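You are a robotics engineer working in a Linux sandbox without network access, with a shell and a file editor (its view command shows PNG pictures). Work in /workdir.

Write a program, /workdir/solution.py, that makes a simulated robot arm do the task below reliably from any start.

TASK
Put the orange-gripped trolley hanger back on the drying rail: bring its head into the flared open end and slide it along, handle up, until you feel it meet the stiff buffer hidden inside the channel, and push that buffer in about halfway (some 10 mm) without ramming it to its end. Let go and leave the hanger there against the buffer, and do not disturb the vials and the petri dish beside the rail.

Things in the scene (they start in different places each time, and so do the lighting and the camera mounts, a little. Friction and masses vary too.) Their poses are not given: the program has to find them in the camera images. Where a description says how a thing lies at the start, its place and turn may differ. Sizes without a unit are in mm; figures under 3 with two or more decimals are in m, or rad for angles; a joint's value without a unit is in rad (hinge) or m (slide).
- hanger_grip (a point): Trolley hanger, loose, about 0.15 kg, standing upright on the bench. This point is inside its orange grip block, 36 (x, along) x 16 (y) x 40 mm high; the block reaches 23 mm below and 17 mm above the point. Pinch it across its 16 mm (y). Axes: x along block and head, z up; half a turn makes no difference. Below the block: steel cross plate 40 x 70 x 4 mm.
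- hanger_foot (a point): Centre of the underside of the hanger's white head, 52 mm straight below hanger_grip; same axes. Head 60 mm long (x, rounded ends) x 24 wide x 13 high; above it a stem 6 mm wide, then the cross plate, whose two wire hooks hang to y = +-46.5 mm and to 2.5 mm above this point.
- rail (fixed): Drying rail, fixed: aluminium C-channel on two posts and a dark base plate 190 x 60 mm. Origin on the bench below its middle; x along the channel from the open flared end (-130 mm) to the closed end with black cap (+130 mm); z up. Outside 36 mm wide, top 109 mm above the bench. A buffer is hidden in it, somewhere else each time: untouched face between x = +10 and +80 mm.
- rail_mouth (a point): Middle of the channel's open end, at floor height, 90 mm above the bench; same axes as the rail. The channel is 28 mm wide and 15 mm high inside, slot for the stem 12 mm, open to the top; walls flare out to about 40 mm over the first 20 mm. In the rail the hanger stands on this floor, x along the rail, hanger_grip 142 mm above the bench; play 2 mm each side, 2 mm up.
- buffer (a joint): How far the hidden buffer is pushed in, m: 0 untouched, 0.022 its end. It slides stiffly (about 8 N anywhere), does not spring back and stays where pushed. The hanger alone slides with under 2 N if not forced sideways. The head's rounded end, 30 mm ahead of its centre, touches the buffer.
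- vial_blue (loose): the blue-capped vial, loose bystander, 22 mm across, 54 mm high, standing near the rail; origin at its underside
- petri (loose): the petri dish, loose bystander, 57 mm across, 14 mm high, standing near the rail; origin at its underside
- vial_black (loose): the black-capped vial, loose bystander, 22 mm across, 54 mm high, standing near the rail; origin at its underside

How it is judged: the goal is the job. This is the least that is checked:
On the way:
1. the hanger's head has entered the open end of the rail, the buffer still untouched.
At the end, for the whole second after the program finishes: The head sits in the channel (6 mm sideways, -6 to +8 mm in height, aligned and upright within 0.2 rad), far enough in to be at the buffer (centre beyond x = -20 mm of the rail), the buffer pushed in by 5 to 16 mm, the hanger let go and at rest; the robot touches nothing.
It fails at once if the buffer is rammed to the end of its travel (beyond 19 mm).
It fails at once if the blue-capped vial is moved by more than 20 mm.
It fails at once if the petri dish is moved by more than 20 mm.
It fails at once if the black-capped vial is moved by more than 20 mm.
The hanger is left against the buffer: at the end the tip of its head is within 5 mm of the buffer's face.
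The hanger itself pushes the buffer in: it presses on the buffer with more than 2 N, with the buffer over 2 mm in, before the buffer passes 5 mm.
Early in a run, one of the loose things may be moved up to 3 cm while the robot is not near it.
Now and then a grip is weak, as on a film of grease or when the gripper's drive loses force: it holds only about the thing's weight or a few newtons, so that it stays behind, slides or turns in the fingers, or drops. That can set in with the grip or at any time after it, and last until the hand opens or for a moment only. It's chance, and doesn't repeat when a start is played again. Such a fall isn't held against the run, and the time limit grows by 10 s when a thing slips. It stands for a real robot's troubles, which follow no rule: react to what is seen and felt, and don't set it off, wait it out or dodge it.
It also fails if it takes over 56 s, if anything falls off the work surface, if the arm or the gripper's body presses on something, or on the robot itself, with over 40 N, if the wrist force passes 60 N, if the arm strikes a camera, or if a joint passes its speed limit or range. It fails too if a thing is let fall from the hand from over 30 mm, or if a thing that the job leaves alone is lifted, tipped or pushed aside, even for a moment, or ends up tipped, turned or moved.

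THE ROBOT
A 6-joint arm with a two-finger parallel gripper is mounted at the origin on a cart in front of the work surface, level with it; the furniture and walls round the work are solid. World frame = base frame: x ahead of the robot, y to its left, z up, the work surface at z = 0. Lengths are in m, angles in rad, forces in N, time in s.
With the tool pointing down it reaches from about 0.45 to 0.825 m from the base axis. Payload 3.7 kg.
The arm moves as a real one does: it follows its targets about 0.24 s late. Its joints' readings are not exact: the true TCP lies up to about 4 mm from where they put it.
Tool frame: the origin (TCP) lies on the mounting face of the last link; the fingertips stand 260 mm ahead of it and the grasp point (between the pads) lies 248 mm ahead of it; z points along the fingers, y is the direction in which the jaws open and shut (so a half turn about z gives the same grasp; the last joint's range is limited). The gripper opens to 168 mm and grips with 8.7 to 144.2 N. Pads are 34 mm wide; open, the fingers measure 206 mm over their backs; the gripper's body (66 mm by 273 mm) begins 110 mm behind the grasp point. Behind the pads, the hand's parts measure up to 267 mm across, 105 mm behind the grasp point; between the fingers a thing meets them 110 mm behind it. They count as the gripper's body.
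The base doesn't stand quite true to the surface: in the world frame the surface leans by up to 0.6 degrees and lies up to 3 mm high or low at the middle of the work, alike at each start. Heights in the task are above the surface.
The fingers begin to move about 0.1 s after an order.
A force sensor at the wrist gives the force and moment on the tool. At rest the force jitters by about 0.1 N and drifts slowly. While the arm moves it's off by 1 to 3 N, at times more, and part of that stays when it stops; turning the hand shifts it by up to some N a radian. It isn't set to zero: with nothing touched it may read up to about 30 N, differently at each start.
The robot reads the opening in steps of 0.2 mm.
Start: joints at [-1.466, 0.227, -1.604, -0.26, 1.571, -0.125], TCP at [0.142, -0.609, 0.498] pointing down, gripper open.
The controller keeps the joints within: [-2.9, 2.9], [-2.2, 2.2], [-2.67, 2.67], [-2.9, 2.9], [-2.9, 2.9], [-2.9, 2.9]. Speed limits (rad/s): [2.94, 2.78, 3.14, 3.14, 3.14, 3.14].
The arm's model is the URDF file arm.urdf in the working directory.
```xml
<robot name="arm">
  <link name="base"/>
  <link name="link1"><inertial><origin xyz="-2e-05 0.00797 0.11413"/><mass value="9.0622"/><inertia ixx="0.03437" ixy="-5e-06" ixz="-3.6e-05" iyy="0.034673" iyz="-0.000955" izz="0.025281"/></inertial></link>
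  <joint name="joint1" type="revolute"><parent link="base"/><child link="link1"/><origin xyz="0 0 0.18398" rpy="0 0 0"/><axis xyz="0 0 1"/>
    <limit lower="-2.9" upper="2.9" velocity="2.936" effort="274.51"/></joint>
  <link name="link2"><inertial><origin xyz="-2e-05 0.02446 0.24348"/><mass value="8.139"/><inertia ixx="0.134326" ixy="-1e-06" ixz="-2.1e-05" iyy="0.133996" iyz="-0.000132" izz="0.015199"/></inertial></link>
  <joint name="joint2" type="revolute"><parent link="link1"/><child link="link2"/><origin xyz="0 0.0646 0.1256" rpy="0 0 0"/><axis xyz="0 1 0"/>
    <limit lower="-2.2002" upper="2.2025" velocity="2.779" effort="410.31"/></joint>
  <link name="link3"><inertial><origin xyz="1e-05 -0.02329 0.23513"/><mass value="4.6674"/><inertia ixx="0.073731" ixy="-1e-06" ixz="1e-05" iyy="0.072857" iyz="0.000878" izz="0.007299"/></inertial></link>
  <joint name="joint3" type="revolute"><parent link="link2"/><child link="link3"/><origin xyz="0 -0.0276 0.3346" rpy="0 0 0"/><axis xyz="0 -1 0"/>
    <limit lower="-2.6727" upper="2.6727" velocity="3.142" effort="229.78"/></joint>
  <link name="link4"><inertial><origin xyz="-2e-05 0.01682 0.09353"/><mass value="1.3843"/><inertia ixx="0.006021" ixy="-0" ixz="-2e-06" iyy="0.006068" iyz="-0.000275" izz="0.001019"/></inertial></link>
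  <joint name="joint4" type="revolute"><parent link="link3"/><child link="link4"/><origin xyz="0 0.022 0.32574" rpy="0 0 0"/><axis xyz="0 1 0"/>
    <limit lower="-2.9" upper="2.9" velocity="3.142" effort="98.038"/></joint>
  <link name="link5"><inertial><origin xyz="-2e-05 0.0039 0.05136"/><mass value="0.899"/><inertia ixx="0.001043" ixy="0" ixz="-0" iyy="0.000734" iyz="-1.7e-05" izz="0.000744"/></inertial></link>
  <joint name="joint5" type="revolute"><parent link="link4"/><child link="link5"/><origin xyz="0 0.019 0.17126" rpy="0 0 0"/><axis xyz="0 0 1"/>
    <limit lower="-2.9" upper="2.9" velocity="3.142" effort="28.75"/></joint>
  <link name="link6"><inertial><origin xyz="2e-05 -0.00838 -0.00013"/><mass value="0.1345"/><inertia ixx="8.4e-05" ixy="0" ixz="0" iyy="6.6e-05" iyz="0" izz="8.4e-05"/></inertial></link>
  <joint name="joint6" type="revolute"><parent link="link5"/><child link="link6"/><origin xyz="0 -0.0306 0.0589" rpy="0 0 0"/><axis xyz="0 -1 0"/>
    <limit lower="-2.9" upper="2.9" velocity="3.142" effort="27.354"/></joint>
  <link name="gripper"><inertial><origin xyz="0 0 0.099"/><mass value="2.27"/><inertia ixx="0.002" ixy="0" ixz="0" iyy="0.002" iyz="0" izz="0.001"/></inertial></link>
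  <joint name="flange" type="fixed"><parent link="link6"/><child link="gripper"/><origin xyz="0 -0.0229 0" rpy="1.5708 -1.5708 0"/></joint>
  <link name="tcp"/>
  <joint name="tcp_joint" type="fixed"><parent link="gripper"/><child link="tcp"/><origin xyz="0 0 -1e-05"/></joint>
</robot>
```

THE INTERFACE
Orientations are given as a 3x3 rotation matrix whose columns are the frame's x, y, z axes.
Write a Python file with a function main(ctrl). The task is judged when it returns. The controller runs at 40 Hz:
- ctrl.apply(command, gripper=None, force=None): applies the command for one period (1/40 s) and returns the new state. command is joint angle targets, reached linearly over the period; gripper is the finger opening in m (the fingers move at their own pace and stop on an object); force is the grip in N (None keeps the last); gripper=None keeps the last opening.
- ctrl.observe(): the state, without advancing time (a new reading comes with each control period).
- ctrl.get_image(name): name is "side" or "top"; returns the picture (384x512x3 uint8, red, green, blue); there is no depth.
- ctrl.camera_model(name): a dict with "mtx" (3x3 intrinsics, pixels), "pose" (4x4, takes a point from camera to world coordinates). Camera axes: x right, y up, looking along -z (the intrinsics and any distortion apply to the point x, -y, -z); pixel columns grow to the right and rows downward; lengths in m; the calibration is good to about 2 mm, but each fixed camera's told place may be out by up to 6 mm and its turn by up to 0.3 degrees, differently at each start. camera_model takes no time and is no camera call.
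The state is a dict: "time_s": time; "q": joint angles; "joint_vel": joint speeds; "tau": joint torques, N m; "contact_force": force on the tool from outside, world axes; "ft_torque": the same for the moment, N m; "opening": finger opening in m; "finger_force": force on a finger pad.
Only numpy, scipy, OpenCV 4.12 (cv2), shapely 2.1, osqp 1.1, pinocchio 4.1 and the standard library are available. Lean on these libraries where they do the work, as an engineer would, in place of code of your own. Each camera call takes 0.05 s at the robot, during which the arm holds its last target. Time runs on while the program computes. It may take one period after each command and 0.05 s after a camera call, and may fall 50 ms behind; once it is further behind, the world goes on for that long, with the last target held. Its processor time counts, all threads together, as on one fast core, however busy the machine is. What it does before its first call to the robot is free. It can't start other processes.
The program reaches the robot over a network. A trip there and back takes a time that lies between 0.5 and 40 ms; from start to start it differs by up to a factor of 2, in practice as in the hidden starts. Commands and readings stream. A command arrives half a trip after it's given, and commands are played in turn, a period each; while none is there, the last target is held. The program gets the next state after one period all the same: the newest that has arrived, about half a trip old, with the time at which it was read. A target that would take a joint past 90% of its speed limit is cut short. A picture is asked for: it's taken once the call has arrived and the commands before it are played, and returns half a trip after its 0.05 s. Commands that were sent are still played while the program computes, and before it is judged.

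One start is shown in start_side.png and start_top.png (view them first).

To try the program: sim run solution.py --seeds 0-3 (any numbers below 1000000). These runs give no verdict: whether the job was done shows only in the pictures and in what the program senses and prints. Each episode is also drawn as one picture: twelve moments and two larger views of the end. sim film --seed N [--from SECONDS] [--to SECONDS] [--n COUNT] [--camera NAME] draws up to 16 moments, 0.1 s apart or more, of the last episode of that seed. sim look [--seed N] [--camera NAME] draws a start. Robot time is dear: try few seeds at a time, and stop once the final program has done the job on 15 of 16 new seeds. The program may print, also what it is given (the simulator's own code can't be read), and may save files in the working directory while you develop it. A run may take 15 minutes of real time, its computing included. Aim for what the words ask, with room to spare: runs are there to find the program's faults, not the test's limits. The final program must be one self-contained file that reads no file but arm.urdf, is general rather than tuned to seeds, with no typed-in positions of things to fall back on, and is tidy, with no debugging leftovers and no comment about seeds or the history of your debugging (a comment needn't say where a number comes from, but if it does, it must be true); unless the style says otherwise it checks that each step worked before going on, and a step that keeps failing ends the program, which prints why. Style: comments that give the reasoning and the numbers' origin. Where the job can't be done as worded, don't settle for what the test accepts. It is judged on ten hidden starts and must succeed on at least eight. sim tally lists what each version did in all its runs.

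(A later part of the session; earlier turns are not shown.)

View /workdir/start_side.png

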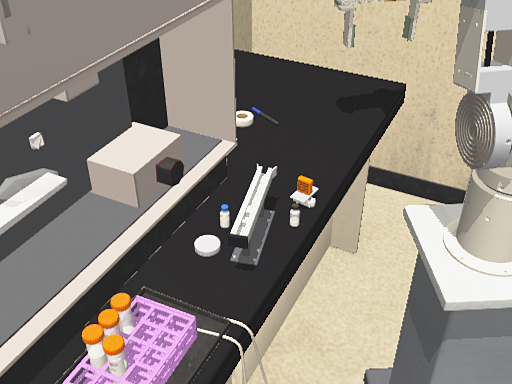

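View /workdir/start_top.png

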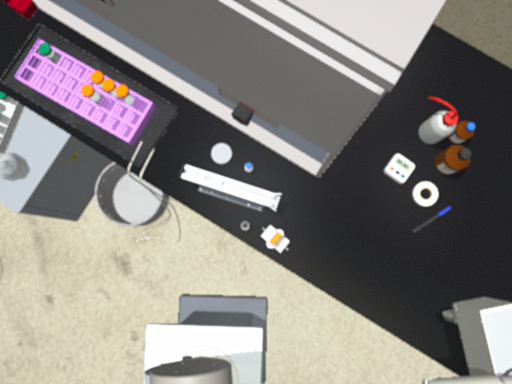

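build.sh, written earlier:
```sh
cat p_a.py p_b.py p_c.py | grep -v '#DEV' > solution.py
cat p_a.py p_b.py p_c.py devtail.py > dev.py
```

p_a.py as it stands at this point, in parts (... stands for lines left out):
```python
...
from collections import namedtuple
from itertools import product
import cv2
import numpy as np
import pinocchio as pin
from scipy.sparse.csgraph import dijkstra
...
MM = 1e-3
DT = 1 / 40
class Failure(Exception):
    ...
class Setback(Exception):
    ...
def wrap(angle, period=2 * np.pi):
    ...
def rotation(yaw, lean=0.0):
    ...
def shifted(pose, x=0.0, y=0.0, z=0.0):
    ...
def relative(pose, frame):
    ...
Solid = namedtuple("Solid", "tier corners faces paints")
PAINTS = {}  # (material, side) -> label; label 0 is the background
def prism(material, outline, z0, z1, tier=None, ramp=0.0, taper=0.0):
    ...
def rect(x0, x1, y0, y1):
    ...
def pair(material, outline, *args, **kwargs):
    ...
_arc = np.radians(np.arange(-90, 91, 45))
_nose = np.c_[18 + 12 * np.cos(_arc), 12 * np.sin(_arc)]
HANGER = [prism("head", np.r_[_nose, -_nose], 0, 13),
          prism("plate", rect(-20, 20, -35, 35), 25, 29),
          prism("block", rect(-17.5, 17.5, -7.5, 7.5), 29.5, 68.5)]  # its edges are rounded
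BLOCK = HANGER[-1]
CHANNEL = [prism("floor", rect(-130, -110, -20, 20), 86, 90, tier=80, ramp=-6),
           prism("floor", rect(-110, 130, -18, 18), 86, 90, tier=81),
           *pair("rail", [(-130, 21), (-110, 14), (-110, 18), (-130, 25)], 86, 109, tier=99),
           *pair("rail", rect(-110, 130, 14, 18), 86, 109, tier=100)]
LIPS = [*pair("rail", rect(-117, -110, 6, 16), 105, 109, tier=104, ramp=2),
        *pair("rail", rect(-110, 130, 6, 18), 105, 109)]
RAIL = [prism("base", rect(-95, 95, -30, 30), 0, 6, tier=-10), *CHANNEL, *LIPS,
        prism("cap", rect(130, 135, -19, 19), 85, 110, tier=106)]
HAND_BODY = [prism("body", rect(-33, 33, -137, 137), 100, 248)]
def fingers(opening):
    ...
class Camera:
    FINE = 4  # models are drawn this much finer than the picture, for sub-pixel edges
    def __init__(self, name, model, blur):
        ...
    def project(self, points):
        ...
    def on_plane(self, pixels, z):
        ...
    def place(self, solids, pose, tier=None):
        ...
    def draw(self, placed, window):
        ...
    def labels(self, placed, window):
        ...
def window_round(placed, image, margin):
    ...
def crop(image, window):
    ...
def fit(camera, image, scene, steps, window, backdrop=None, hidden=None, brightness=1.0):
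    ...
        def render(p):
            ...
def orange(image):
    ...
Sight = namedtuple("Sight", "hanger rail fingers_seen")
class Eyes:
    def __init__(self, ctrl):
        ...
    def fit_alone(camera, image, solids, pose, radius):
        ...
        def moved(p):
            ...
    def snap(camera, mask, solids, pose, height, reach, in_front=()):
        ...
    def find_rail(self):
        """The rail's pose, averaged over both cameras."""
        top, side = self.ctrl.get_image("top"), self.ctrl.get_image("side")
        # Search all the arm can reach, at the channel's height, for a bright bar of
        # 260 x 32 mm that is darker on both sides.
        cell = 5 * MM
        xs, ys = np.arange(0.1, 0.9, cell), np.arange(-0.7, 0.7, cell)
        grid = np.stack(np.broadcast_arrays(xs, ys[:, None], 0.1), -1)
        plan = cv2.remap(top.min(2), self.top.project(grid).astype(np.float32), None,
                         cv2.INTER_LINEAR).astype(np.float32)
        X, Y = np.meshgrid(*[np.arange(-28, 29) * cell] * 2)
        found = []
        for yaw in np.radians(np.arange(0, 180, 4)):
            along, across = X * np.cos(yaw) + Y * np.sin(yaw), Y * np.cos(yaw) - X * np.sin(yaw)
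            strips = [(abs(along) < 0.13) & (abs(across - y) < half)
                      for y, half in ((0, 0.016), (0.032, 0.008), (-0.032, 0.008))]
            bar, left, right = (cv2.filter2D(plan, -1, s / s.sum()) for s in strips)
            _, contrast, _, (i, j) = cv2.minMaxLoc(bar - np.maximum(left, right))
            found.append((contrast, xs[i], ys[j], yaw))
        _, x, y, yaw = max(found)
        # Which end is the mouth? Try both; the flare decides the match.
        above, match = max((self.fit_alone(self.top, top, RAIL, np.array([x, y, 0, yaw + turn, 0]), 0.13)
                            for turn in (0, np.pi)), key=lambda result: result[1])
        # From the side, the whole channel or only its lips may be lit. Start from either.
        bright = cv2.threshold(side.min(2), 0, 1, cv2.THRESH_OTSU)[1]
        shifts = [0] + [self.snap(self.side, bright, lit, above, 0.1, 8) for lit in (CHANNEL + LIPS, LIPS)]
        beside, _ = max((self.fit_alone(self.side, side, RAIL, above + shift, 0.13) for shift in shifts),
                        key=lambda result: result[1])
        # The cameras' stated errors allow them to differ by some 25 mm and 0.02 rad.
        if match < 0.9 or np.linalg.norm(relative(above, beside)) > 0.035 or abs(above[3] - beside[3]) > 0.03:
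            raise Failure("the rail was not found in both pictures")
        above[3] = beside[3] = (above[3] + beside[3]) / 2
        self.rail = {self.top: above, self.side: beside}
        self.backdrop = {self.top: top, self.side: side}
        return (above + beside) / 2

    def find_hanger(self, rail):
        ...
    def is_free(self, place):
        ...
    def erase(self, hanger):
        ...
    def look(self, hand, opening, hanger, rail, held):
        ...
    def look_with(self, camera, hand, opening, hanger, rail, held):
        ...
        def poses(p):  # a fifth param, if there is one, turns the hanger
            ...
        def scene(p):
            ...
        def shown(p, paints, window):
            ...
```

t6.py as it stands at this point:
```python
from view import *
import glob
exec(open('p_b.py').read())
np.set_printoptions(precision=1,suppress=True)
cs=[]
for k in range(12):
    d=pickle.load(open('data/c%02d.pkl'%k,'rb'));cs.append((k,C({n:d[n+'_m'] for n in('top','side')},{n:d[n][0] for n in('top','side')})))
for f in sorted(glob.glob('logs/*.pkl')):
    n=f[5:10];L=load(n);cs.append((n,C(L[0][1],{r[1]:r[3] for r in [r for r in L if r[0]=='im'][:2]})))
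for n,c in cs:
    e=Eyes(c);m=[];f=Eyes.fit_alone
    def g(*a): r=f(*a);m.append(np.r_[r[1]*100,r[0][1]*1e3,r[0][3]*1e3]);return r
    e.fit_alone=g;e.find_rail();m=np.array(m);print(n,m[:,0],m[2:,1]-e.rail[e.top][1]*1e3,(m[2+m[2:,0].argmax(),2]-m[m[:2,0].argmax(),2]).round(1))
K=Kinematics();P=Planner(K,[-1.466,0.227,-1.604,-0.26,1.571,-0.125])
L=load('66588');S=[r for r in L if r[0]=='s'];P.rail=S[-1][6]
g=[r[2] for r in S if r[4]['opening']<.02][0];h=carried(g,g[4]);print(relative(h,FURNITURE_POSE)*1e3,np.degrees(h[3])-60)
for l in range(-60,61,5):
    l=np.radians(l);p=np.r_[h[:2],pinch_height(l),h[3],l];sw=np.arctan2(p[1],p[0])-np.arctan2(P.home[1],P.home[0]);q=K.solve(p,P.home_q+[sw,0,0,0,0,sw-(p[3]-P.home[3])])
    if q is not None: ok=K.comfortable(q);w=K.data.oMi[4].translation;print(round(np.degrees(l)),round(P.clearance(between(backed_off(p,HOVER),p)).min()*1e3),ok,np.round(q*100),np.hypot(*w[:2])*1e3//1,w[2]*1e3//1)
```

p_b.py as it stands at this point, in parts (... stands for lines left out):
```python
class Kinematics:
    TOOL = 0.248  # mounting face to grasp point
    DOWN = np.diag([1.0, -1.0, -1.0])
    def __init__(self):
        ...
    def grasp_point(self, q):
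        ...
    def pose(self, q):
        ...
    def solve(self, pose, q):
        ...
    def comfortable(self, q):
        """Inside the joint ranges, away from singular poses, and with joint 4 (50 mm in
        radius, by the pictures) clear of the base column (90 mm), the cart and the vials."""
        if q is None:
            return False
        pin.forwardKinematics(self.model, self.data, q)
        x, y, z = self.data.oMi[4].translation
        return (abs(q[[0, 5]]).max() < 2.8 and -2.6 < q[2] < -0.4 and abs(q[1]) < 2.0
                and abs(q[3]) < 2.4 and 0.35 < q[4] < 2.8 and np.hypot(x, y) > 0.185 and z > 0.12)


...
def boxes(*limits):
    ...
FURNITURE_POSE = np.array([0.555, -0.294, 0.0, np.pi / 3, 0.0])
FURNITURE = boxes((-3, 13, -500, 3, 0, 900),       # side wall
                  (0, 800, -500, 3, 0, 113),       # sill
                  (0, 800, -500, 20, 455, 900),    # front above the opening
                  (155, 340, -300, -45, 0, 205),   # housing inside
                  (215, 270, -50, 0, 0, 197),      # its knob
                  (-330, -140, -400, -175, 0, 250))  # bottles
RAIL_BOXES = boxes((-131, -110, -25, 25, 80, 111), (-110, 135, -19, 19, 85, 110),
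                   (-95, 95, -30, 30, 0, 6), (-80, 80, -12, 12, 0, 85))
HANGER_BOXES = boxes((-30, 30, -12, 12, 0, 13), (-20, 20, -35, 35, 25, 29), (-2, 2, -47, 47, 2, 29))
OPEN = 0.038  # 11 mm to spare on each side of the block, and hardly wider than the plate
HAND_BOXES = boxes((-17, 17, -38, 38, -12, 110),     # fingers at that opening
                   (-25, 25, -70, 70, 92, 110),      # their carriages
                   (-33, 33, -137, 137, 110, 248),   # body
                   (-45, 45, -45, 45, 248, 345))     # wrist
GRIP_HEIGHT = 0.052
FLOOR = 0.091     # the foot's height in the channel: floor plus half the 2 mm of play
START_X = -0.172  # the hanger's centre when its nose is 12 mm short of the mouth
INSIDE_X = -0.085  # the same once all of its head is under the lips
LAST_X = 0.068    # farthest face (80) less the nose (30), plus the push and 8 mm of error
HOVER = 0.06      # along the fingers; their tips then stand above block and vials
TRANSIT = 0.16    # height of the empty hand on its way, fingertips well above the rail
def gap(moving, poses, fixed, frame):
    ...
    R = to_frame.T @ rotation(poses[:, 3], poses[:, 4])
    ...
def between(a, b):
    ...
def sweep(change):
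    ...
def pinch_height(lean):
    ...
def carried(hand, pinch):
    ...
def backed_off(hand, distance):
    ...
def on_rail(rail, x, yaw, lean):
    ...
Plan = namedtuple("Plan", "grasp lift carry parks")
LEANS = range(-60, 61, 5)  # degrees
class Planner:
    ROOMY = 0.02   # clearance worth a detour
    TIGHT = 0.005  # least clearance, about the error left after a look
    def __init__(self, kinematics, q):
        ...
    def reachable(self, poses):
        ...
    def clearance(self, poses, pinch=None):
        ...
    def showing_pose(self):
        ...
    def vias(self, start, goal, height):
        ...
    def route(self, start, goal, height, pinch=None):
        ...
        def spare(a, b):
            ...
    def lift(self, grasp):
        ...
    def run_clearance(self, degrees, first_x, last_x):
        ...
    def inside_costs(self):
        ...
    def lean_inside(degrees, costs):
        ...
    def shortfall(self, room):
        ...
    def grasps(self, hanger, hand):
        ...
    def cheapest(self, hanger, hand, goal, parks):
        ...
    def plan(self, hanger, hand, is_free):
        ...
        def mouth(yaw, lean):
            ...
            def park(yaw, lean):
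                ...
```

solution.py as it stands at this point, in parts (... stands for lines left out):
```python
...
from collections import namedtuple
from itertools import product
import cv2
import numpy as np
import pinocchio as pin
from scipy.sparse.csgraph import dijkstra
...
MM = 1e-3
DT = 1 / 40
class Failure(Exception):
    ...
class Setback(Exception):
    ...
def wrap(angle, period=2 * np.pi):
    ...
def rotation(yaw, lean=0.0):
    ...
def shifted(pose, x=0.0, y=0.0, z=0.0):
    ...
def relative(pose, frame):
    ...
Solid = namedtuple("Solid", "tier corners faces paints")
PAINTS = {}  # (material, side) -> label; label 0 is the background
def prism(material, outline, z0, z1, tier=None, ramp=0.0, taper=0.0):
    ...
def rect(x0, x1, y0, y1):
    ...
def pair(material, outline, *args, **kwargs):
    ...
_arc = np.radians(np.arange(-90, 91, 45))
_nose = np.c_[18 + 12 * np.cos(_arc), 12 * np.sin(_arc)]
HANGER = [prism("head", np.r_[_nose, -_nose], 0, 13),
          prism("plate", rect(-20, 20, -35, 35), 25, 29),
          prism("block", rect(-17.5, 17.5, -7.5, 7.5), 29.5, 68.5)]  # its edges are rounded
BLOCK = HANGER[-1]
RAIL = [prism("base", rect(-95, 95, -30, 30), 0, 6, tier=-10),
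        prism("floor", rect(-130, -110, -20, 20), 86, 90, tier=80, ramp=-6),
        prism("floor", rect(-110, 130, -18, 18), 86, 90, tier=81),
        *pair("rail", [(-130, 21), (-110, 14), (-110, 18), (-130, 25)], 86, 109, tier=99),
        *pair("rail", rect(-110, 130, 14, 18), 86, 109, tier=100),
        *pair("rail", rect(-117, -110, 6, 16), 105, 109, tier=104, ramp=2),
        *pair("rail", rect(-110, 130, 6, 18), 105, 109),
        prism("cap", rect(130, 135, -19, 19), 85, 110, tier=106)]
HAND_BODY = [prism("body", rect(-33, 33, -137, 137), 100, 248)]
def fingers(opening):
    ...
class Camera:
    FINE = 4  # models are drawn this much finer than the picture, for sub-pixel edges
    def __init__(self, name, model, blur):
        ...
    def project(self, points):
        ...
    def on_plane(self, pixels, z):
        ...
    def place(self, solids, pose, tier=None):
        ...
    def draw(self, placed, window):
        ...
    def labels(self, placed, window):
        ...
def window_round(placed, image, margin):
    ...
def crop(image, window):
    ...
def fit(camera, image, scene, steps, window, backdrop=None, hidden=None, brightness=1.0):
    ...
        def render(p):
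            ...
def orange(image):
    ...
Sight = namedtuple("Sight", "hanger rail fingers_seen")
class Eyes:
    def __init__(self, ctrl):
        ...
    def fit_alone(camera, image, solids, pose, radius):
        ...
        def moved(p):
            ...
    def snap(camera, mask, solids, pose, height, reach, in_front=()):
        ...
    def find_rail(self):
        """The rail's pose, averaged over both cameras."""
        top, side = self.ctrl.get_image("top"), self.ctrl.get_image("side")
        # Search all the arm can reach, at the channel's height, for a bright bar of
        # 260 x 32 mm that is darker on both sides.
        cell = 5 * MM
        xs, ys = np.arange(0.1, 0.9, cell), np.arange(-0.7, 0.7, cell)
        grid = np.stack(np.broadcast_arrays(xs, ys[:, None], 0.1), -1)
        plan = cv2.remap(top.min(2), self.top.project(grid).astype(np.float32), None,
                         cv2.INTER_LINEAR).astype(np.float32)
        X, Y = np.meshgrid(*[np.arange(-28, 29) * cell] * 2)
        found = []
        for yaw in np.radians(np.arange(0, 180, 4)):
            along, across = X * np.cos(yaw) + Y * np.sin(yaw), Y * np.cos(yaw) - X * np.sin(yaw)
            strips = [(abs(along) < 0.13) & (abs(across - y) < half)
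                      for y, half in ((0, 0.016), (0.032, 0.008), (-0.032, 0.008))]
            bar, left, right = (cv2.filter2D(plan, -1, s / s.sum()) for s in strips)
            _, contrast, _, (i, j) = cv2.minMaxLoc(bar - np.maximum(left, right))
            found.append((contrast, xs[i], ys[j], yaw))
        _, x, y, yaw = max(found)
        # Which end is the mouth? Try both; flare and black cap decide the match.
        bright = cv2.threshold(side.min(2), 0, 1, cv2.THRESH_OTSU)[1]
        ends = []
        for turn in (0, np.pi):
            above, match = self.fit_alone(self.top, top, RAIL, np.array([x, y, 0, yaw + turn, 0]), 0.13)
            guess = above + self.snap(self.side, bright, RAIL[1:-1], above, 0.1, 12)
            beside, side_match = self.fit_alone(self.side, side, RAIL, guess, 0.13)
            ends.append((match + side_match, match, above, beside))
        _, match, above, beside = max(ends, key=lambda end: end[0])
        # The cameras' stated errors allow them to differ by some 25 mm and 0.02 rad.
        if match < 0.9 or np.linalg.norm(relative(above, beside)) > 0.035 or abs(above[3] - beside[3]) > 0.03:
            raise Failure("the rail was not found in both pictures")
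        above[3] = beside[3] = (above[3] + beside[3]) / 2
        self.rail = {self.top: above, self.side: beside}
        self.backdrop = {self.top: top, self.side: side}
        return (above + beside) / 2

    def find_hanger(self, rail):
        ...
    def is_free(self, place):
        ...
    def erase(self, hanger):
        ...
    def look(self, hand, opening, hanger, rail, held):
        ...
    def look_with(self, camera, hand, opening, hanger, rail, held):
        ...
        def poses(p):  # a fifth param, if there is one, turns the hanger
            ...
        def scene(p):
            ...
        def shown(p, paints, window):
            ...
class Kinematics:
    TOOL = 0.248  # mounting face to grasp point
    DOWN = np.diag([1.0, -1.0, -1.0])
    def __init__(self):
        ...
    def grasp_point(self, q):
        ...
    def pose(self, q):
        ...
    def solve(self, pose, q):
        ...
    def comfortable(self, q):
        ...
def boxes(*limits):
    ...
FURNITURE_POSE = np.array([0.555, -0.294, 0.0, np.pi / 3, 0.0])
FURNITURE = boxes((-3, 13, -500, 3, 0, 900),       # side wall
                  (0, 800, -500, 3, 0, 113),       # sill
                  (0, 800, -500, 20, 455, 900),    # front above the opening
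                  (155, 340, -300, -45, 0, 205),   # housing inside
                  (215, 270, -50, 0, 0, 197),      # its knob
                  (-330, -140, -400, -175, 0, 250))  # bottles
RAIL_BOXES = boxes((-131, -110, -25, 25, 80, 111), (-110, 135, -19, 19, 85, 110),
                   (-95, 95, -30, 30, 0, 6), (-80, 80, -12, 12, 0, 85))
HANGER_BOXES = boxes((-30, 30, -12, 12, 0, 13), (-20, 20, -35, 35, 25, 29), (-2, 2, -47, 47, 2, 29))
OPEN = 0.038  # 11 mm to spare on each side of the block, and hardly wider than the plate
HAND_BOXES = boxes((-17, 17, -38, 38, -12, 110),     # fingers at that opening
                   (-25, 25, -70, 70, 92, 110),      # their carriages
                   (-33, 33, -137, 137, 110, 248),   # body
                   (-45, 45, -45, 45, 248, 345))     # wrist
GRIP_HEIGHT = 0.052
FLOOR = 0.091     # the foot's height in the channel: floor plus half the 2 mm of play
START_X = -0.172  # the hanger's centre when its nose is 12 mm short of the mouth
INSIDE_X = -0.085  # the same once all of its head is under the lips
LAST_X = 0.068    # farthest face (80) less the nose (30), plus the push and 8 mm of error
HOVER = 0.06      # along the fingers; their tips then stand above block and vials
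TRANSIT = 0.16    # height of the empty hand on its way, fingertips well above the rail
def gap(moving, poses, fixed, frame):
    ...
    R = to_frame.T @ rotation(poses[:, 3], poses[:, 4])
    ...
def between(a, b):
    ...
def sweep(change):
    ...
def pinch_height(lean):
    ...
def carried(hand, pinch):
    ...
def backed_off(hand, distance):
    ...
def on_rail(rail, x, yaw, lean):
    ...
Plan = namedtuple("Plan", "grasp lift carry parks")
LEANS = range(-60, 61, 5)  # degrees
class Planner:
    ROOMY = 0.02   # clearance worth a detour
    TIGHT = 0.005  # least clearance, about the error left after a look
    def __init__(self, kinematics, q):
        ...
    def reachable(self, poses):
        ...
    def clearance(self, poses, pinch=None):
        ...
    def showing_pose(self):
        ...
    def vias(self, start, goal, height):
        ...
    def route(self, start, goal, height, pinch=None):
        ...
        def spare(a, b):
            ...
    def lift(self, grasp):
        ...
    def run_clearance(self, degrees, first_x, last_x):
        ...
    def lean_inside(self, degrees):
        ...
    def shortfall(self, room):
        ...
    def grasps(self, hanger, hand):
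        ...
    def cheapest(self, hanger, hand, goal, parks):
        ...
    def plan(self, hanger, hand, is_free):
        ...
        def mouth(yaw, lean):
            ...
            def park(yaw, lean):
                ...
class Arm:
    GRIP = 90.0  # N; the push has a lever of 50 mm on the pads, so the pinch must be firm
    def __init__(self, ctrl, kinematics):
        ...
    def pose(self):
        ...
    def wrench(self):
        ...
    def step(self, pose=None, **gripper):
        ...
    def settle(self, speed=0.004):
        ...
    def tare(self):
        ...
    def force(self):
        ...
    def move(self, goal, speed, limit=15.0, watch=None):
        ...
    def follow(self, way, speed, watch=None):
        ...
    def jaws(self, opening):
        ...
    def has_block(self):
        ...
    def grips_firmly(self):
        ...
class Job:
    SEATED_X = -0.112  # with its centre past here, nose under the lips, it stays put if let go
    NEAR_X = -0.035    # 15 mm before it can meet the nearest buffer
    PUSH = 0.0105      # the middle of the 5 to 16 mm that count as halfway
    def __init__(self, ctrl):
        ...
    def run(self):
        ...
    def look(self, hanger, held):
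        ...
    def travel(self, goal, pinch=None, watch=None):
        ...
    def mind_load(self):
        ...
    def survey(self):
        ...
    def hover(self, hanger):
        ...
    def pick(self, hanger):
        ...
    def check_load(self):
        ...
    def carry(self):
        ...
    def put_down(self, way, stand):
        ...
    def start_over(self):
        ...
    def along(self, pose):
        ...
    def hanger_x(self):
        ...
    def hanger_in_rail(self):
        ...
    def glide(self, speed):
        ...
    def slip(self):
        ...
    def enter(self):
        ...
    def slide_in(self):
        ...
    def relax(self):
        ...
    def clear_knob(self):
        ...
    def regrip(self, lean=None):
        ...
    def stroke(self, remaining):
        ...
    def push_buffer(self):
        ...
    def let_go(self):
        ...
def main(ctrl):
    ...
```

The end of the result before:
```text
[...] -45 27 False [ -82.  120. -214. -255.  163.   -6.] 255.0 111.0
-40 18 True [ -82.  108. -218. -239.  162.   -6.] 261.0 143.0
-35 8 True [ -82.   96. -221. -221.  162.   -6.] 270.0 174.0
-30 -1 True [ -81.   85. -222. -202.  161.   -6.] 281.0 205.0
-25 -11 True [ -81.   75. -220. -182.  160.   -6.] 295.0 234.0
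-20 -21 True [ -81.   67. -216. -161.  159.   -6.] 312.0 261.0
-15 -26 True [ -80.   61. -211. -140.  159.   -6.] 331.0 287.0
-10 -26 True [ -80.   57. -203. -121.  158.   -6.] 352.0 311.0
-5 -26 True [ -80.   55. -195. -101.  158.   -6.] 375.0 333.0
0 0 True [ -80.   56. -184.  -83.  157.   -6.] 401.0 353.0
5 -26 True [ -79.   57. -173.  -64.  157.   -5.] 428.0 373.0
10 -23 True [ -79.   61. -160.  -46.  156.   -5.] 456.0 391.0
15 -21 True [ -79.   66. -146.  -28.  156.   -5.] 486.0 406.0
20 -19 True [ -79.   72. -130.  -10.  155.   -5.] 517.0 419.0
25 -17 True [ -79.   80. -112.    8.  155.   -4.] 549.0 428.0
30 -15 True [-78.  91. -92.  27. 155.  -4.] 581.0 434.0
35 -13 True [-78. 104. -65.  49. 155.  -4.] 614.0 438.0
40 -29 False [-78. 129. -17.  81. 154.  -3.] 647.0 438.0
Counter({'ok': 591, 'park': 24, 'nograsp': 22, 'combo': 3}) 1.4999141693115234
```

```bash
cd /workdir; python - <<'E'
s=open('p_a.py').read()
a=s.index("        # Which end is the mouth?");b=s.index("        # The cameras' stated")
s=s[:a]+'''        # Which end is the mouth? Try both; flare and black cap decide the match.
        bright = cv2.threshold(side.min(2), 0, 1, cv2.THRESH_OTSU)[1]
        fits = []
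        for turn in (0, np.pi):
            above, match = self.fit_alone(self.top, top, RAIL, np.array([x, y, 0, yaw + turn, 0]), 0.13)
            # From the side, the whole channel or only its lips may be lit. Start from either.
            for lit in (CHANNEL + LIPS, LIPS):
                guess = above + self.snap(self.side, bright, lit, above, 0.1, 8)
                beside, side_match = self.fit_alone(self.side, side, RAIL, guess, 0.13)
                fits.append((match + side_match, match, above, beside))
        _, match, above, beside = max(fits, key=lambda result: result[0])
'''+s[b:]
open('p_a.py','w').write(s)
s=open('t6.py').read()
s=s.replace("print(n,m[:,0],m[2:,1]-e.rail[e.top][1]*1e3,(m[2+m[2:,0].argmax(),2]-m[m[:2,0].argmax(),2]).round(1))","print(n,m[:,0],(e.rail[e.side]-e.rail[e.top])[:2]*1e3,e.rail[e.top][3].round(2))")
s=s[:s.index("for l in range(-60")]+'''
H=shifted(h,.0008,-.0048)+[0,0,0,np.radians(-5),0];hand=S[-1][2]
for n in ('lift','route'):
    def w(n=n,f=getattr(P,n)):
        def g(*a): r=f(*a);print(n,np.degrees(a[0][4]).round(),r[1] if n=='lift' else (r is not None,P.clearance(np.array(a[:2]),*a[3:])*1e3));return r
        return g
    setattr(P,n,w())
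print([(np.degrees(g[4]).round(),P.reachable([g]),P.reachable([backed_off(g,HOVER)])) for c,g in P.grasps(H,hand)]);print(P.plan(H,hand,lambda p:False))
'''
open('t6.py','w').write(s)
E
python t6.py
```

```text
0 [97.6 82.4 87.3 95.3 85.5 77.2] [-7.2  8.2] 1.0
1 [97.9 96.4 96.5 96.7 87.6 85.2] [ 1.4 -9. ] 1.28
2 [98.6 91.2 91.2 96.3 84.5 80.8] [-1.8  0.2] 1.17
3 [97.9 92.9 92.8 96.1 79.1 78.1] [6.2 4.5] 1.02
4 [97.4 91.2 91.1 95.5 73.9 71.9] [ 0.5 11.8] 1.03
5 [98.6 76.5 91.5 95.6 77.6 71.7] [-0.7  0.9] 1.09
6 [98.8 94.3 94.3 97.8 87.4 76.5] [-0.9  9. ] 1.11
7 [98.2 81.2 92.3 96.6 67.2 79.9] [-1.2  4. ] 1.07
8 [97.9 96.2 96.2 95.2 89.  81.4] [ -4.1 -10. ] 1.24
9 [99.  95.5 95.4 97.1 86.8 81.8] [-0.   9.8] 1.04
10 [98.3 92.3 92.3 96.8 81.4 84.6] [15.7 -2.3] 1.01
11 [98.6 95.4 95.4 96.7 83.2 85.4] [-5.2 14.5] 1.23
01004 [98.2 93.7 93.7 96.  83.4 79.5] [-0.6 -2.9] 1.04
03248 [96.1 92.4 92.4 95.8 87.8 73.9] [1.7 2.4] 1.14
43646 [98.6 94.8 94.3 97.2 81.1 79.2] [ 4.1 11.3] 1.02
45510 [97.4 76.7 93.1 95.4 63.3 79.8] [ -9.7 -13.9] 1.15
51548 [98.6 91.  91.  96.9 83.7 74.6] [-1.1  4.4] 1.11
54732 [98.5 93.5 93.5 97.1 83.5 75.8] [-3.1  5.2] 1.29
66588 [98.  94.7 94.7 96.9 87.8 84.3] [ 1.2 -9.9] 1.11
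68456 [98.6 95.4 95.4 96.5 86.9 76.3] [-5.4 -9.2] 1.26
74561 [98.3 91.4 91.2 95.7 85.2 75.7] [-9.3 -5.1] 1.08
85364 [97.2 96.1 96.1 96.2 89.4 87.1] [ -8.1 -16.8] 1.09
88289 [98.5 91.3 91.2 96.3 84.4 81.3] [-1.8  0.2] 1.17
91347 [98.3 92.3 92.3 96.9 84.1 85.1] [15.4 -2.8] 1.01
95792 [98.2 94.  94.  96.2 84.3 82.8] [-3.9  9. ] 1.25
96604 [98.2 94.4 94.  96.7 86.7 77.3] [-10.2   5.6] 1.3
96874 [98.6 90.  93.3 96.8 87.3 84.9] [-1.7 -4.9] 1.18
[-116.3    2.8   -0. ] -102.38675050348795
[(np.float64(60.0), False, False), (np.float64(-60.0), False, False), (np.float64(60.0), False, False), (np.float64(55.0), False, False), (np.float64(-55.0), False, False), (np.float64(55.0), False, False), (np.float64(50.0), False, False), (np.float64(-50.0), False, False), (np.float64(50.0), False, False), (np.float64(45.0), False, False), (np.float64(-45.0), False, False), (np.float64(45.0), False, False), (np.float64(40.0), False, False), (np.float64(-40.0), True, False), (np.float64(40.0), False, False)]
None
```

```bash
cd /workdir; sed -i 's/abs(q\[3\]) < 2.4/abs(q[3]) < 2.5/' p_b.py; sh build.sh
cat > fault.py <<'E'

class _F:
    """Loosen the fingers once; the program is told they still grip."""
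    def __init__(s,when,periods,gap=.0168): s.when,s.n,s.gap,s.on,s.done=when,periods,gap,False,False
    def __call__(s,P,k):
        if not s.done and not s.on and s.when(P): s.on=True;print('%5.1f FAULT'%P.t())
        if s.on:
            if k.get('gripper'): s.on=False;s.done=True;return k
            s.n-=1
            if s.n<0: s.on=False;s.done=True;return dict(gripper=0.)
            return dict(gripper=s.gap)
        return k
    def post(s,P,st):
        if s.on: st=dict(st,opening=.0158,finger_force=90.)
        return st
E
mk(){ cat dev.py fault.py > f_$1.py; echo "$2" >> f_$1.py; }
mk a "FAULT=_F(lambda P:P.tag=='stroke' and P.job.hanger_x()>-.04,9999)"
mk b "FAULT=_F(lambda P:P.tag=='stroke' and (P.job.arm.force()@rotation(P.job.rail[3]))[0]<-6,60)"
mk c "FAULT=_F(lambda P:P.tag=='carry' and P.job.arm.place[2]>.14 and relative(P.job.arm.pose,P.job.planner.rail)[0]>-.21,12)"
mk d "FAULT=_F(lambda P:P.tag=='carry' and P.job.arm.place[2]>.14,2)"
F='cut -c1-170'
sim run dev.py --seeds 17,103,105 | $F | grep -v drawn; for x in a b c d; do echo == $x; sim run f_$x.py --seeds 104 | $F | tail -n +1| grep -vE "^ +[0-6]\.[0-9] "; cp logs/01004.pkl logs/f$x.pkl; done
```

```text
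seed 17: ran (47.68 s, 1.2 s of it while the program computed)
  peaks (forces smoothed over 0.04 s; joint_speed as a share of its limit): {'wrist_N': 9.9, 'joint_speed': 0.58}
  printed:
    LOG /workdir/logs/66588.pkl
      1.0 plan ('lean -29 turn -77', 2, 1, False)
      3.9 look_with ('side', '0.96 0.89 off [ 0.6 -4.9] fpx 80 opx 198', ('d', array([-5.4,  3.1]), -5))
      4.0 look_with ('top', '0.98 0.74 off [-0.6  4.9] fpx 143 opx 74', ('d', array([-0.9, -0.2]), -2))
      6.5 look_with ('side', '0.97 0.90 off [-6.1 -8.8] fpx 769 opx 201', ('d', array([-19.7,   8.8]), -1))
      6.6 plan ('lean -40 turn -75', 2, 2, False)
      9.7 look_with ('side', '0.96 0.85 off [-6.1 -8.8] fpx 5 opx 177', ('d', array([-0.2,  0.8]), -1))
      9.8 look_with ('top', '0.97 0.67 off [-7.3  1.1] fpx 317 opx 80', ('d', array([ 5.3, -3.6]), 0))
      9.8 plan ('lean -40 turn -74', 2, 2, False)
     12.9 look_with ('side', '0.92 0.47 off [-6.1 -8.8] fpx 0 opx 28', None)
     13.0 look_with ('top', '0.99 0.71 off [-7.3  1.1] fpx 292 opx 77', ('d', array([-5.3,  1.2]), 0))
     13.0 pick 
     16.9 carry 
     17.2 look_with ('top', '0.92 0.88 off [-8.6 -1.4] fpx 544 opx 78', ('d', array([-7.1, -1.6]), 0))
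    starting over: the hanger has slipped in the fingers
     24.8 look_with ('top', '0.97 0.63 off [-7.3  1.1] fpx 316 opx 77', ('d', array([-5. ,  0.9]), -1))
     24.9 look_with ('side', '0.96 0.86 off [-6.1 -8.8] fpx 2 opx 164', ('d', array([ 0.4, -3.8]), -2))
     24.9 put_down 
     24.9 start_over 
     24.9 plan ('lean -40 turn -74', 2, 1, False)
     25.6 look_with ('top', '0.96 0.65 off [-7.3  1.1] fpx 315 opx 78', ('d', array([-0.1, -0.1]), 0))
     25.7 look_with ('side', '0.96 0.88 off [-6.1 -8.8] fpx 5 opx 164', ('d', array([ 5.3, -4.7]), -1))
     25.7 plan ('lean -40 turn -74', 2, 1, False)
     28.9 look_with ('top', '0.98 0.78 off [-7.3  1.1] fpx 296 opx 80', ('d', array([0.1, 1.2]), 0))
     28.9 look_with ('side', '0.93 0.36 off [-6.1 -8.8] fpx 0 opx 21', None)
     28.9 pick 
     32.9 carry 
     33.0 look_with ('top', '0.92 0.92 off [-8.6 -1.5] fpx 540 opx 81', ('d', array([-1.7, -1.2]), 0))
     38.2 slide_in (True, array([-91.6,  -0. ,  -1.8]))
     38.7 look_with ('top', '0.92 0.83 off [-7.4 -0.8] fpx 551 opx 86', ('d', array([ 1.8, -1.2]), 0))
     38.7 enter 
     42.9 stroke (array([84.7,  2.9,  2.9]), 'x', np.float64(-1.3), array([-0.1, -2.1]), 'F', array([-8.7,  0.2, -1. ]))
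     43.0 look_with ('top', '0.92 0.81 off [-7.  -0.9] fpx 590 opx 85', ('d', array([ 1.8, -1.1]), 0))
     44.3 stroke (array([7.6, 7.6, 7.6]), 'x', np.float64(5.7), array([-0.1, -2.1]), 'F', array([-8.5,  0.3, -0.7]))
     44.5 look_with ('top', '0.92 0.79 off [-7.2 -1.3] fpx 593 opx 81', ('d', array([ 1.1, -0.9]), 0))
     46.2 look_with ('top', '0.85 0.69 off [-7.  -1.9] fpx 650 opx 87', ('d', array([ 2.1, -1.2]), -2))
     46.2 let_go 
    done: the hanger stands against the buffer, which is 10.5 mm in
seed 103: ran (32.76 s, 0.89 s of it while the program computed)
  peaks (forces smoothed over 0.04 s; joint_speed as a share of its limit): {'wrist_N': 10.31, 'joint_speed': 0.49}
  printed:
    LOG /workdir/logs/68456.pkl
      0.9 plan ('lean 40 turn -51', 2, 1, False)
      3.6 look_with ('side', '0.96 0.42 off [-6.3  1.1] fpx 1044 opx 94', None)
      3.7 look_with ('top', '0.92 0.55 off [-2.6 11.6] fpx 578 opx 59', ('d', array([-9.5, 16.5]), 0))
      3.8 plan ('lean 40 turn -51', 2, 1, False)
      6.8 look_with ('top', '0.89 0.79 off [-0.3  9. ] fpx 474 opx 74', ('d', array([-2.7, -0. ]), 0))
      6.8 pick 
      8.8 carry 
      9.2 look_with ('top', '0.97 0.81 off [-1.9 10.4] fpx 541 opx 78', ('d', array([-0.9, -0.5]), 0))
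     14.1 slide_in (True, array([-90.5,  -0. ,   0. ]))
     14.6 look_with ('top', '0.98 0.83 off [-1.8  9.9] fpx 491 opx 70', ('d', array([ 1. , -0.8]), 0))
     14.6 enter 
     15.3 look_with ('top', '0.98 0.59 off [-1.1 12.6] fpx 516 opx 65', ('d', array([ 2.3, -3.1]), 0))
     19.9 look_with ('top', '0.97 0.72 off [-1.9 10.4] fpx 222 opx 72', ('d', array([-1.3, -0.7]), 0))
     20.0 look_with ('side', '0.92 0.89 off [-5.8  1.5] fpx 448 opx 122', ('d', array([-0.5, -0.4]), 0))
     20.0 regrip 
     21.1 stroke (array([15.3,  0. ,  0. ]), 'x', np.float64(-69.7), array([0.3, 0.4]), 'F', array([-0.1, -0.1, -1.4]))
     21.3 look_with ('side', '0.91 0.90 off [-5.9  0.2] fpx 449 opx 125', ('d', array([ 0.2, -0.6]), 0))
     28.0 stroke (array([115.1,   2.8,   2.8]), 'x', np.float64(44.8), array([-0.1,  0.9]), 'F', array([-8.7,  1.3, -0.5]))
     28.1 look_with ('side', '0.84 0.87 off [-5.7  0.6] fpx 458 opx 135', ('d', array([1., 0.]), 0))
     29.4 stroke (array([7.3, 7.3, 7.3]), 'x', np.float64(51.0), array([0. , 0.9]), 'F', array([-9. ,  0.4, -1.7]))
     29.6 look_with ('side', '0.84 0.90 off [-5.8  0.1] fpx 462 opx 131', ('d', array([-0.4, -0.2]), 0))
     31.3 look_with ('side', '0.82 0.74 off [-6.   0.1] fpx 536 opx 160', ('d', array([-3.7, -1.8]), -1))
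     31.3 let_go 
    done: the hanger stands against the buffer, which is 10.1 mm in
seed 105: ran (25.21 s, 0.88 s of it while the program computed)
  peaks (forces smoothed over 0.04 s; joint_speed as a share of its limit): {'wrist_N': 8.36, 'joint_speed': 0.49}
  printed:
    LOG /workdir/logs/45510.pkl
      1.0 plan ('lean 0 turn -79', 2, 2, False)
      3.3 look_with ('side', '0.95 0.90 off [-5.1 -3.4] fpx 645 opx 208', ('d', array([ -1.9, -22.6]), 2))
      3.4 plan ('lean 0 turn -81', 2, 2, False)
      6.5 look_with ('side', '0.92 0.88 off [-3.5 -2.6] fpx 448 opx 44', ('d', array([ 0.5, -4.8]), 0))
      6.5 pick 
      9.8 carry 
     10.0 look_with ('side', '0.89 0.91 off [-4.3 -6. ] fpx 859 opx 117', ('d', array([ 0. , -0.5]), 0))
     15.0 slide_in (True, array([-89.5,  -0. ,   0. ]))
     15.5 look_with ('side', '0.92 0.91 off [-3.6 -2.9] fpx 953 opx 139', ('d', array([3. , 0.6]), 0))
     15.5 enter 
     20.5 stroke (array([96.4,  2.7,  2.5]), 'x', np.float64(11.7), array([-0.4, -0.5]), 'F', array([-8.5,  0.2,  0.1]))
     20.7 look_with ('side', '0.92 0.85 off [-3.3 -5. ] fpx 1062 opx 145', ('d', array([ 0.9, -0.1]), 0))
     21.9 stroke (array([7.8, 7.8, 7.8]), 'x', np.float64(20.0), array([-0.3, -0.5]), 'F', array([-8.5,  0.5,  0.4]))
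     22.1 look_with ('side', '0.92 0.88 off [-3.2 -5.4] fpx 1060 opx 150', ('d', array([ 1.1, -0.2]), 0))
     23.8 look_with ('side', '0.92 0.81 off [-3.  -3.2] fpx 1225 opx 234', ('d', array([ 0.1, -0.3]), 1))
     23.8 let_go 
    done: the hanger stands against the buffer, which is 10.5 mm in
3 run
== a
seed 104: ran (35.07 s, 0.92 s of it while the program computed)
  peaks (forces smoothed over 0.04 s; joint_speed as a share of its limit): {'wrist_N': 10.08, 'joint_speed': 0.51}
  printed:
    LOG /workdir/logs/01004.pkl
      8.8 carry 
      9.5 look_with ('side', '0.96 0.89 off [-8.6 -3.5] fpx 865 opx 121', ('d', array([0.4, 0.1]), 0))
     14.5 slide_in (True, array([-89.5,  -0. ,   0. ]))
     14.9 look_with ('side', '0.93 0.91 off [-8.  -3.4] fpx 947 opx 118', ('d', array([-0.2,  0.1]), 0))
     14.9 enter 
     16.5 FAULT
     23.3 stroke (array([152.6,   0. ,   0. ]), 'x', np.float64(67.9), array([-0. ,  0.1]), 'F', array([-0. , -0. ,  1.1]))
     23.5 look_with ('side', '0.89 0.69 off [-7.  -2.5] fpx 1177 opx 126', ('d', array([102.6,  -0. ]), 0))
    the hanger has slipped or stuck in the rail: gripping it anew
     24.3 look_with ('side', '0.92 0.70 off [-6.6 -4.7] fpx 1170 opx 40', ('d', array([-3.2, -1.9]), 0))
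     26.9 look_with ('side', '0.92 0.93 off [-7.9 -2.5] fpx 1006 opx 114', ('d', array([ 4.5, -0.1]), 0))
     26.9 regrip 
     30.3 stroke (array([43.8,  2.4,  2.2]), 'x', np.float64(10.7), array([-0.4, -0. ]), 'F', array([-8.8, -2.1, -1.8]))
     30.5 look_with ('side', '0.90 0.89 off [-7.5 -5.3] fpx 1056 opx 105', ('d', array([-1.4, -1.9]), 0))
     31.8 stroke (array([8.2, 8.2, 8.2]), 'x', np.float64(19.2), array([-0.4, -0.1]), 'F', array([-8.8,  0.5,  0.2]))
     31.9 look_with ('side', '0.90 0.90 off [-7.5 -2.8] fpx 1055 opx 113', ('d', array([ 1.6, -0.4]), 0))
     33.6 look_with ('side', '0.91 0.86 off [-7.  -1.8] fpx 1222 opx 234', ('d', array([ 1.6, -0.7]), 0))
     33.6 let_go 
    done: the hanger stands against the buffer, which is 10.5 mm in
seed 104 drawn, picture: /workdir/pics/film_37_104.png
1 run
== b
seed 104: ran (29.25 s, 0.88 s of it while the program computed)
  peaks (forces smoothed over 0.04 s; joint_speed as a share of its limit): {'wrist_N': 11.92, 'joint_speed': 0.51}
  printed:
    LOG /workdir/logs/01004.pkl
      8.8 carry 
      9.5 look_with ('side', '0.96 0.91 off [-8.6 -4. ] fpx 856 opx 127', ('d', array([-0.4, -0.1]), 0))
     14.4 slide_in (True, array([-90.,  -0.,  -0.]))
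     14.8 look_with ('side', '0.94 0.85 off [-8. -4.] fpx 950 opx 127', ('d', array([-0.4, -0.4]), 0))
     14.8 enter 
     19.2 FAULT
     19.7 stroke (array([95.4,  2. ,  1.9]), 'x', np.float64(11.1), array([0.2, 0. ]), 'F', array([-0. , -0. ,  1.2]))
     19.9 look_with ('side', '0.90 0.89 off [-7.7 -1.3] fpx 1047 opx 125', ('d', array([4.3, 0.4]), 0))
     21.5 stroke (array([14.2,  2.1,  2. ]), 'x', np.float64(23.9), array([-0.4,  0.2]), 'F', array([-8.5, -2.3, -0. ]))
     21.7 look_with ('side', '0.87 0.91 off [-7.3 -3.1] fpx 1103 opx 53', ('d', array([14.2, -0.6]), 0))
    the hanger has slipped or stuck in the rail: gripping it anew
     22.5 look_with ('side', '0.88 0.94 off [-7.1 -3.3] fpx 1136 opx 162', ('d', array([ 2.7, -1.3]), -1))
     23.9 look_with ('side', '0.91 0.91 off [-7.5 -2.8] fpx 1063 opx 119', ('d', array([ 1.3, -0.7]), 0))
     23.9 regrip 
     24.8 stroke (array([3.1, 2.5, 2.4]), 'x', np.float64(13.9), array([-0.7,  0.6]), 'F', array([-8.6, -2.1, -1.1]))
     25.0 look_with ('side', '0.91 0.92 off [-7.4 -3.4] fpx 1065 opx 121', ('d', array([ 1.4, -1. ]), 0))
     26.0 stroke (array([4.6, 4.6, 4.6]), 'x', np.float64(18.3), array([-0.8,  0.6]), 'F', array([-8.8,  0.4,  0.6]))
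     26.1 look_with ('side', '0.90 0.91 off [-7.3 -2.9] fpx 1074 opx 121', ('d', array([ 1.5, -0.7]), 0))
     27.8 look_with ('side', '0.92 0.86 off [-7.2 -4.3] fpx 1201 opx 232', ('d', array([ 0.1, -1.8]), 1))
     27.8 let_go 
    done: the hanger stands against the buffer, which is 10.5 mm in
seed 104 drawn, picture: /workdir/pics/film_38_104.png
1 run
== c
seed 104: ran (14.18 s, 0.97 s of it while the program computed)
  peaks (forces smoothed over 0.04 s; joint_speed as a share of its limit): {'wrist_N': 4.8, 'joint_speed': 0.51}
  printed:
    LOG /workdir/logs/01004.pkl
      8.7 FAULT
      8.8 carry 
      9.5 look_with ('side', '0.87 0.01 off [-8.  -2.1] fpx 794 opx 38', None)
      9.6 look_with ('top', '0.82 0.60 off [-8.6 -1.3] fpx 0 opx 132', ('d', array([47.5, 17.6]), 0))
    starting over: the hanger has left the fingers
    giving up: no hanger is seen standing upright on the bench
seed 104 drawn, picture: /workdir/pics/film_39_104.png
1 run
== d
seed 104: ran (36.33 s, 1.22 s of it while the program computed)
  peaks (forces smoothed over 0.04 s; joint_speed as a share of its limit): {'wrist_N': 49.77, 'joint_speed': 0.51}
  printed:
    LOG /workdir/logs/01004.pkl
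      7.4 FAULT
      8.8 carry 
      9.5 look_with ('side', '0.97 0.85 off [-8.2 -2.5] fpx 900 opx 138', ('d', array([-20.1,  -8.8]), 0))
    starting over: the hanger has slipped in the fingers
     14.8 look_with ('side', '0.97 0.91 off [-9.1 -4.3] fpx 877 opx 178', ('d', array([ 0.3, -0.6]), 3))
     14.8 put_down 
     14.8 start_over 
     14.9 plan ('lean 0 turn 14', 2, 2, False)
     15.5 look_with ('side', '0.97 0.90 off [-9.1 -3.8] fpx 869 opx 178', ('d', array([0.2, 0.2]), 0))
     15.6 plan ('lean 0 turn 14', 2, 2, False)
     18.5 look_with ('side', '0.96 0.92 off [-10.   -6.1] fpx 707 opx 78', ('d', array([-1.1, -0.5]), 0))
     18.5 pick 
     20.7 carry 
     21.3 look_with ('side', '0.96 0.86 off [-8.7 -4.7] fpx 865 opx 115', ('d', array([-0.7, -0.5]), 0))
     26.3 slide_in (True, array([-90.4,  -0. ,   0. ]))
     26.7 look_with ('side', '0.94 0.89 off [-8.1 -3.3] fpx 954 opx 133', ('d', array([1.1, 0.1]), 0))
     26.7 enter 
     31.6 stroke (array([94. ,  2.8,  2.7]), 'x', np.float64(9.3), array([-0.3, -0.4]), 'F', array([-8.5,  0.2,  0.5]))
     31.8 look_with ('side', '0.91 0.92 off [-7.6 -5.3] fpx 1036 opx 140', ('d', array([-1.1, -1.3]), 0))
     33.0 stroke (array([7.7, 7.7, 7.7]), 'x', np.float64(18.0), array([-0.3, -0.4]), 'F', array([-8.5,  0.5,  0.7]))
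     33.2 look_with ('side', '0.90 0.89 off [-7.5 -4.1] fpx 1039 opx 135', ('d', array([ 1.1, -0.5]), 0))
     34.9 look_with ('side', '0.92 0.89 off [-7.2 -3.8] fpx 1181 opx 240', ('d', array([-0.2, -1.8]), 2))
     34.9 let_go 
    done: the hanger stands against the buffer, which is 10.5 mm in
seed 104 drawn, picture: /workdir/pics/film_40_104.png
1 run
```

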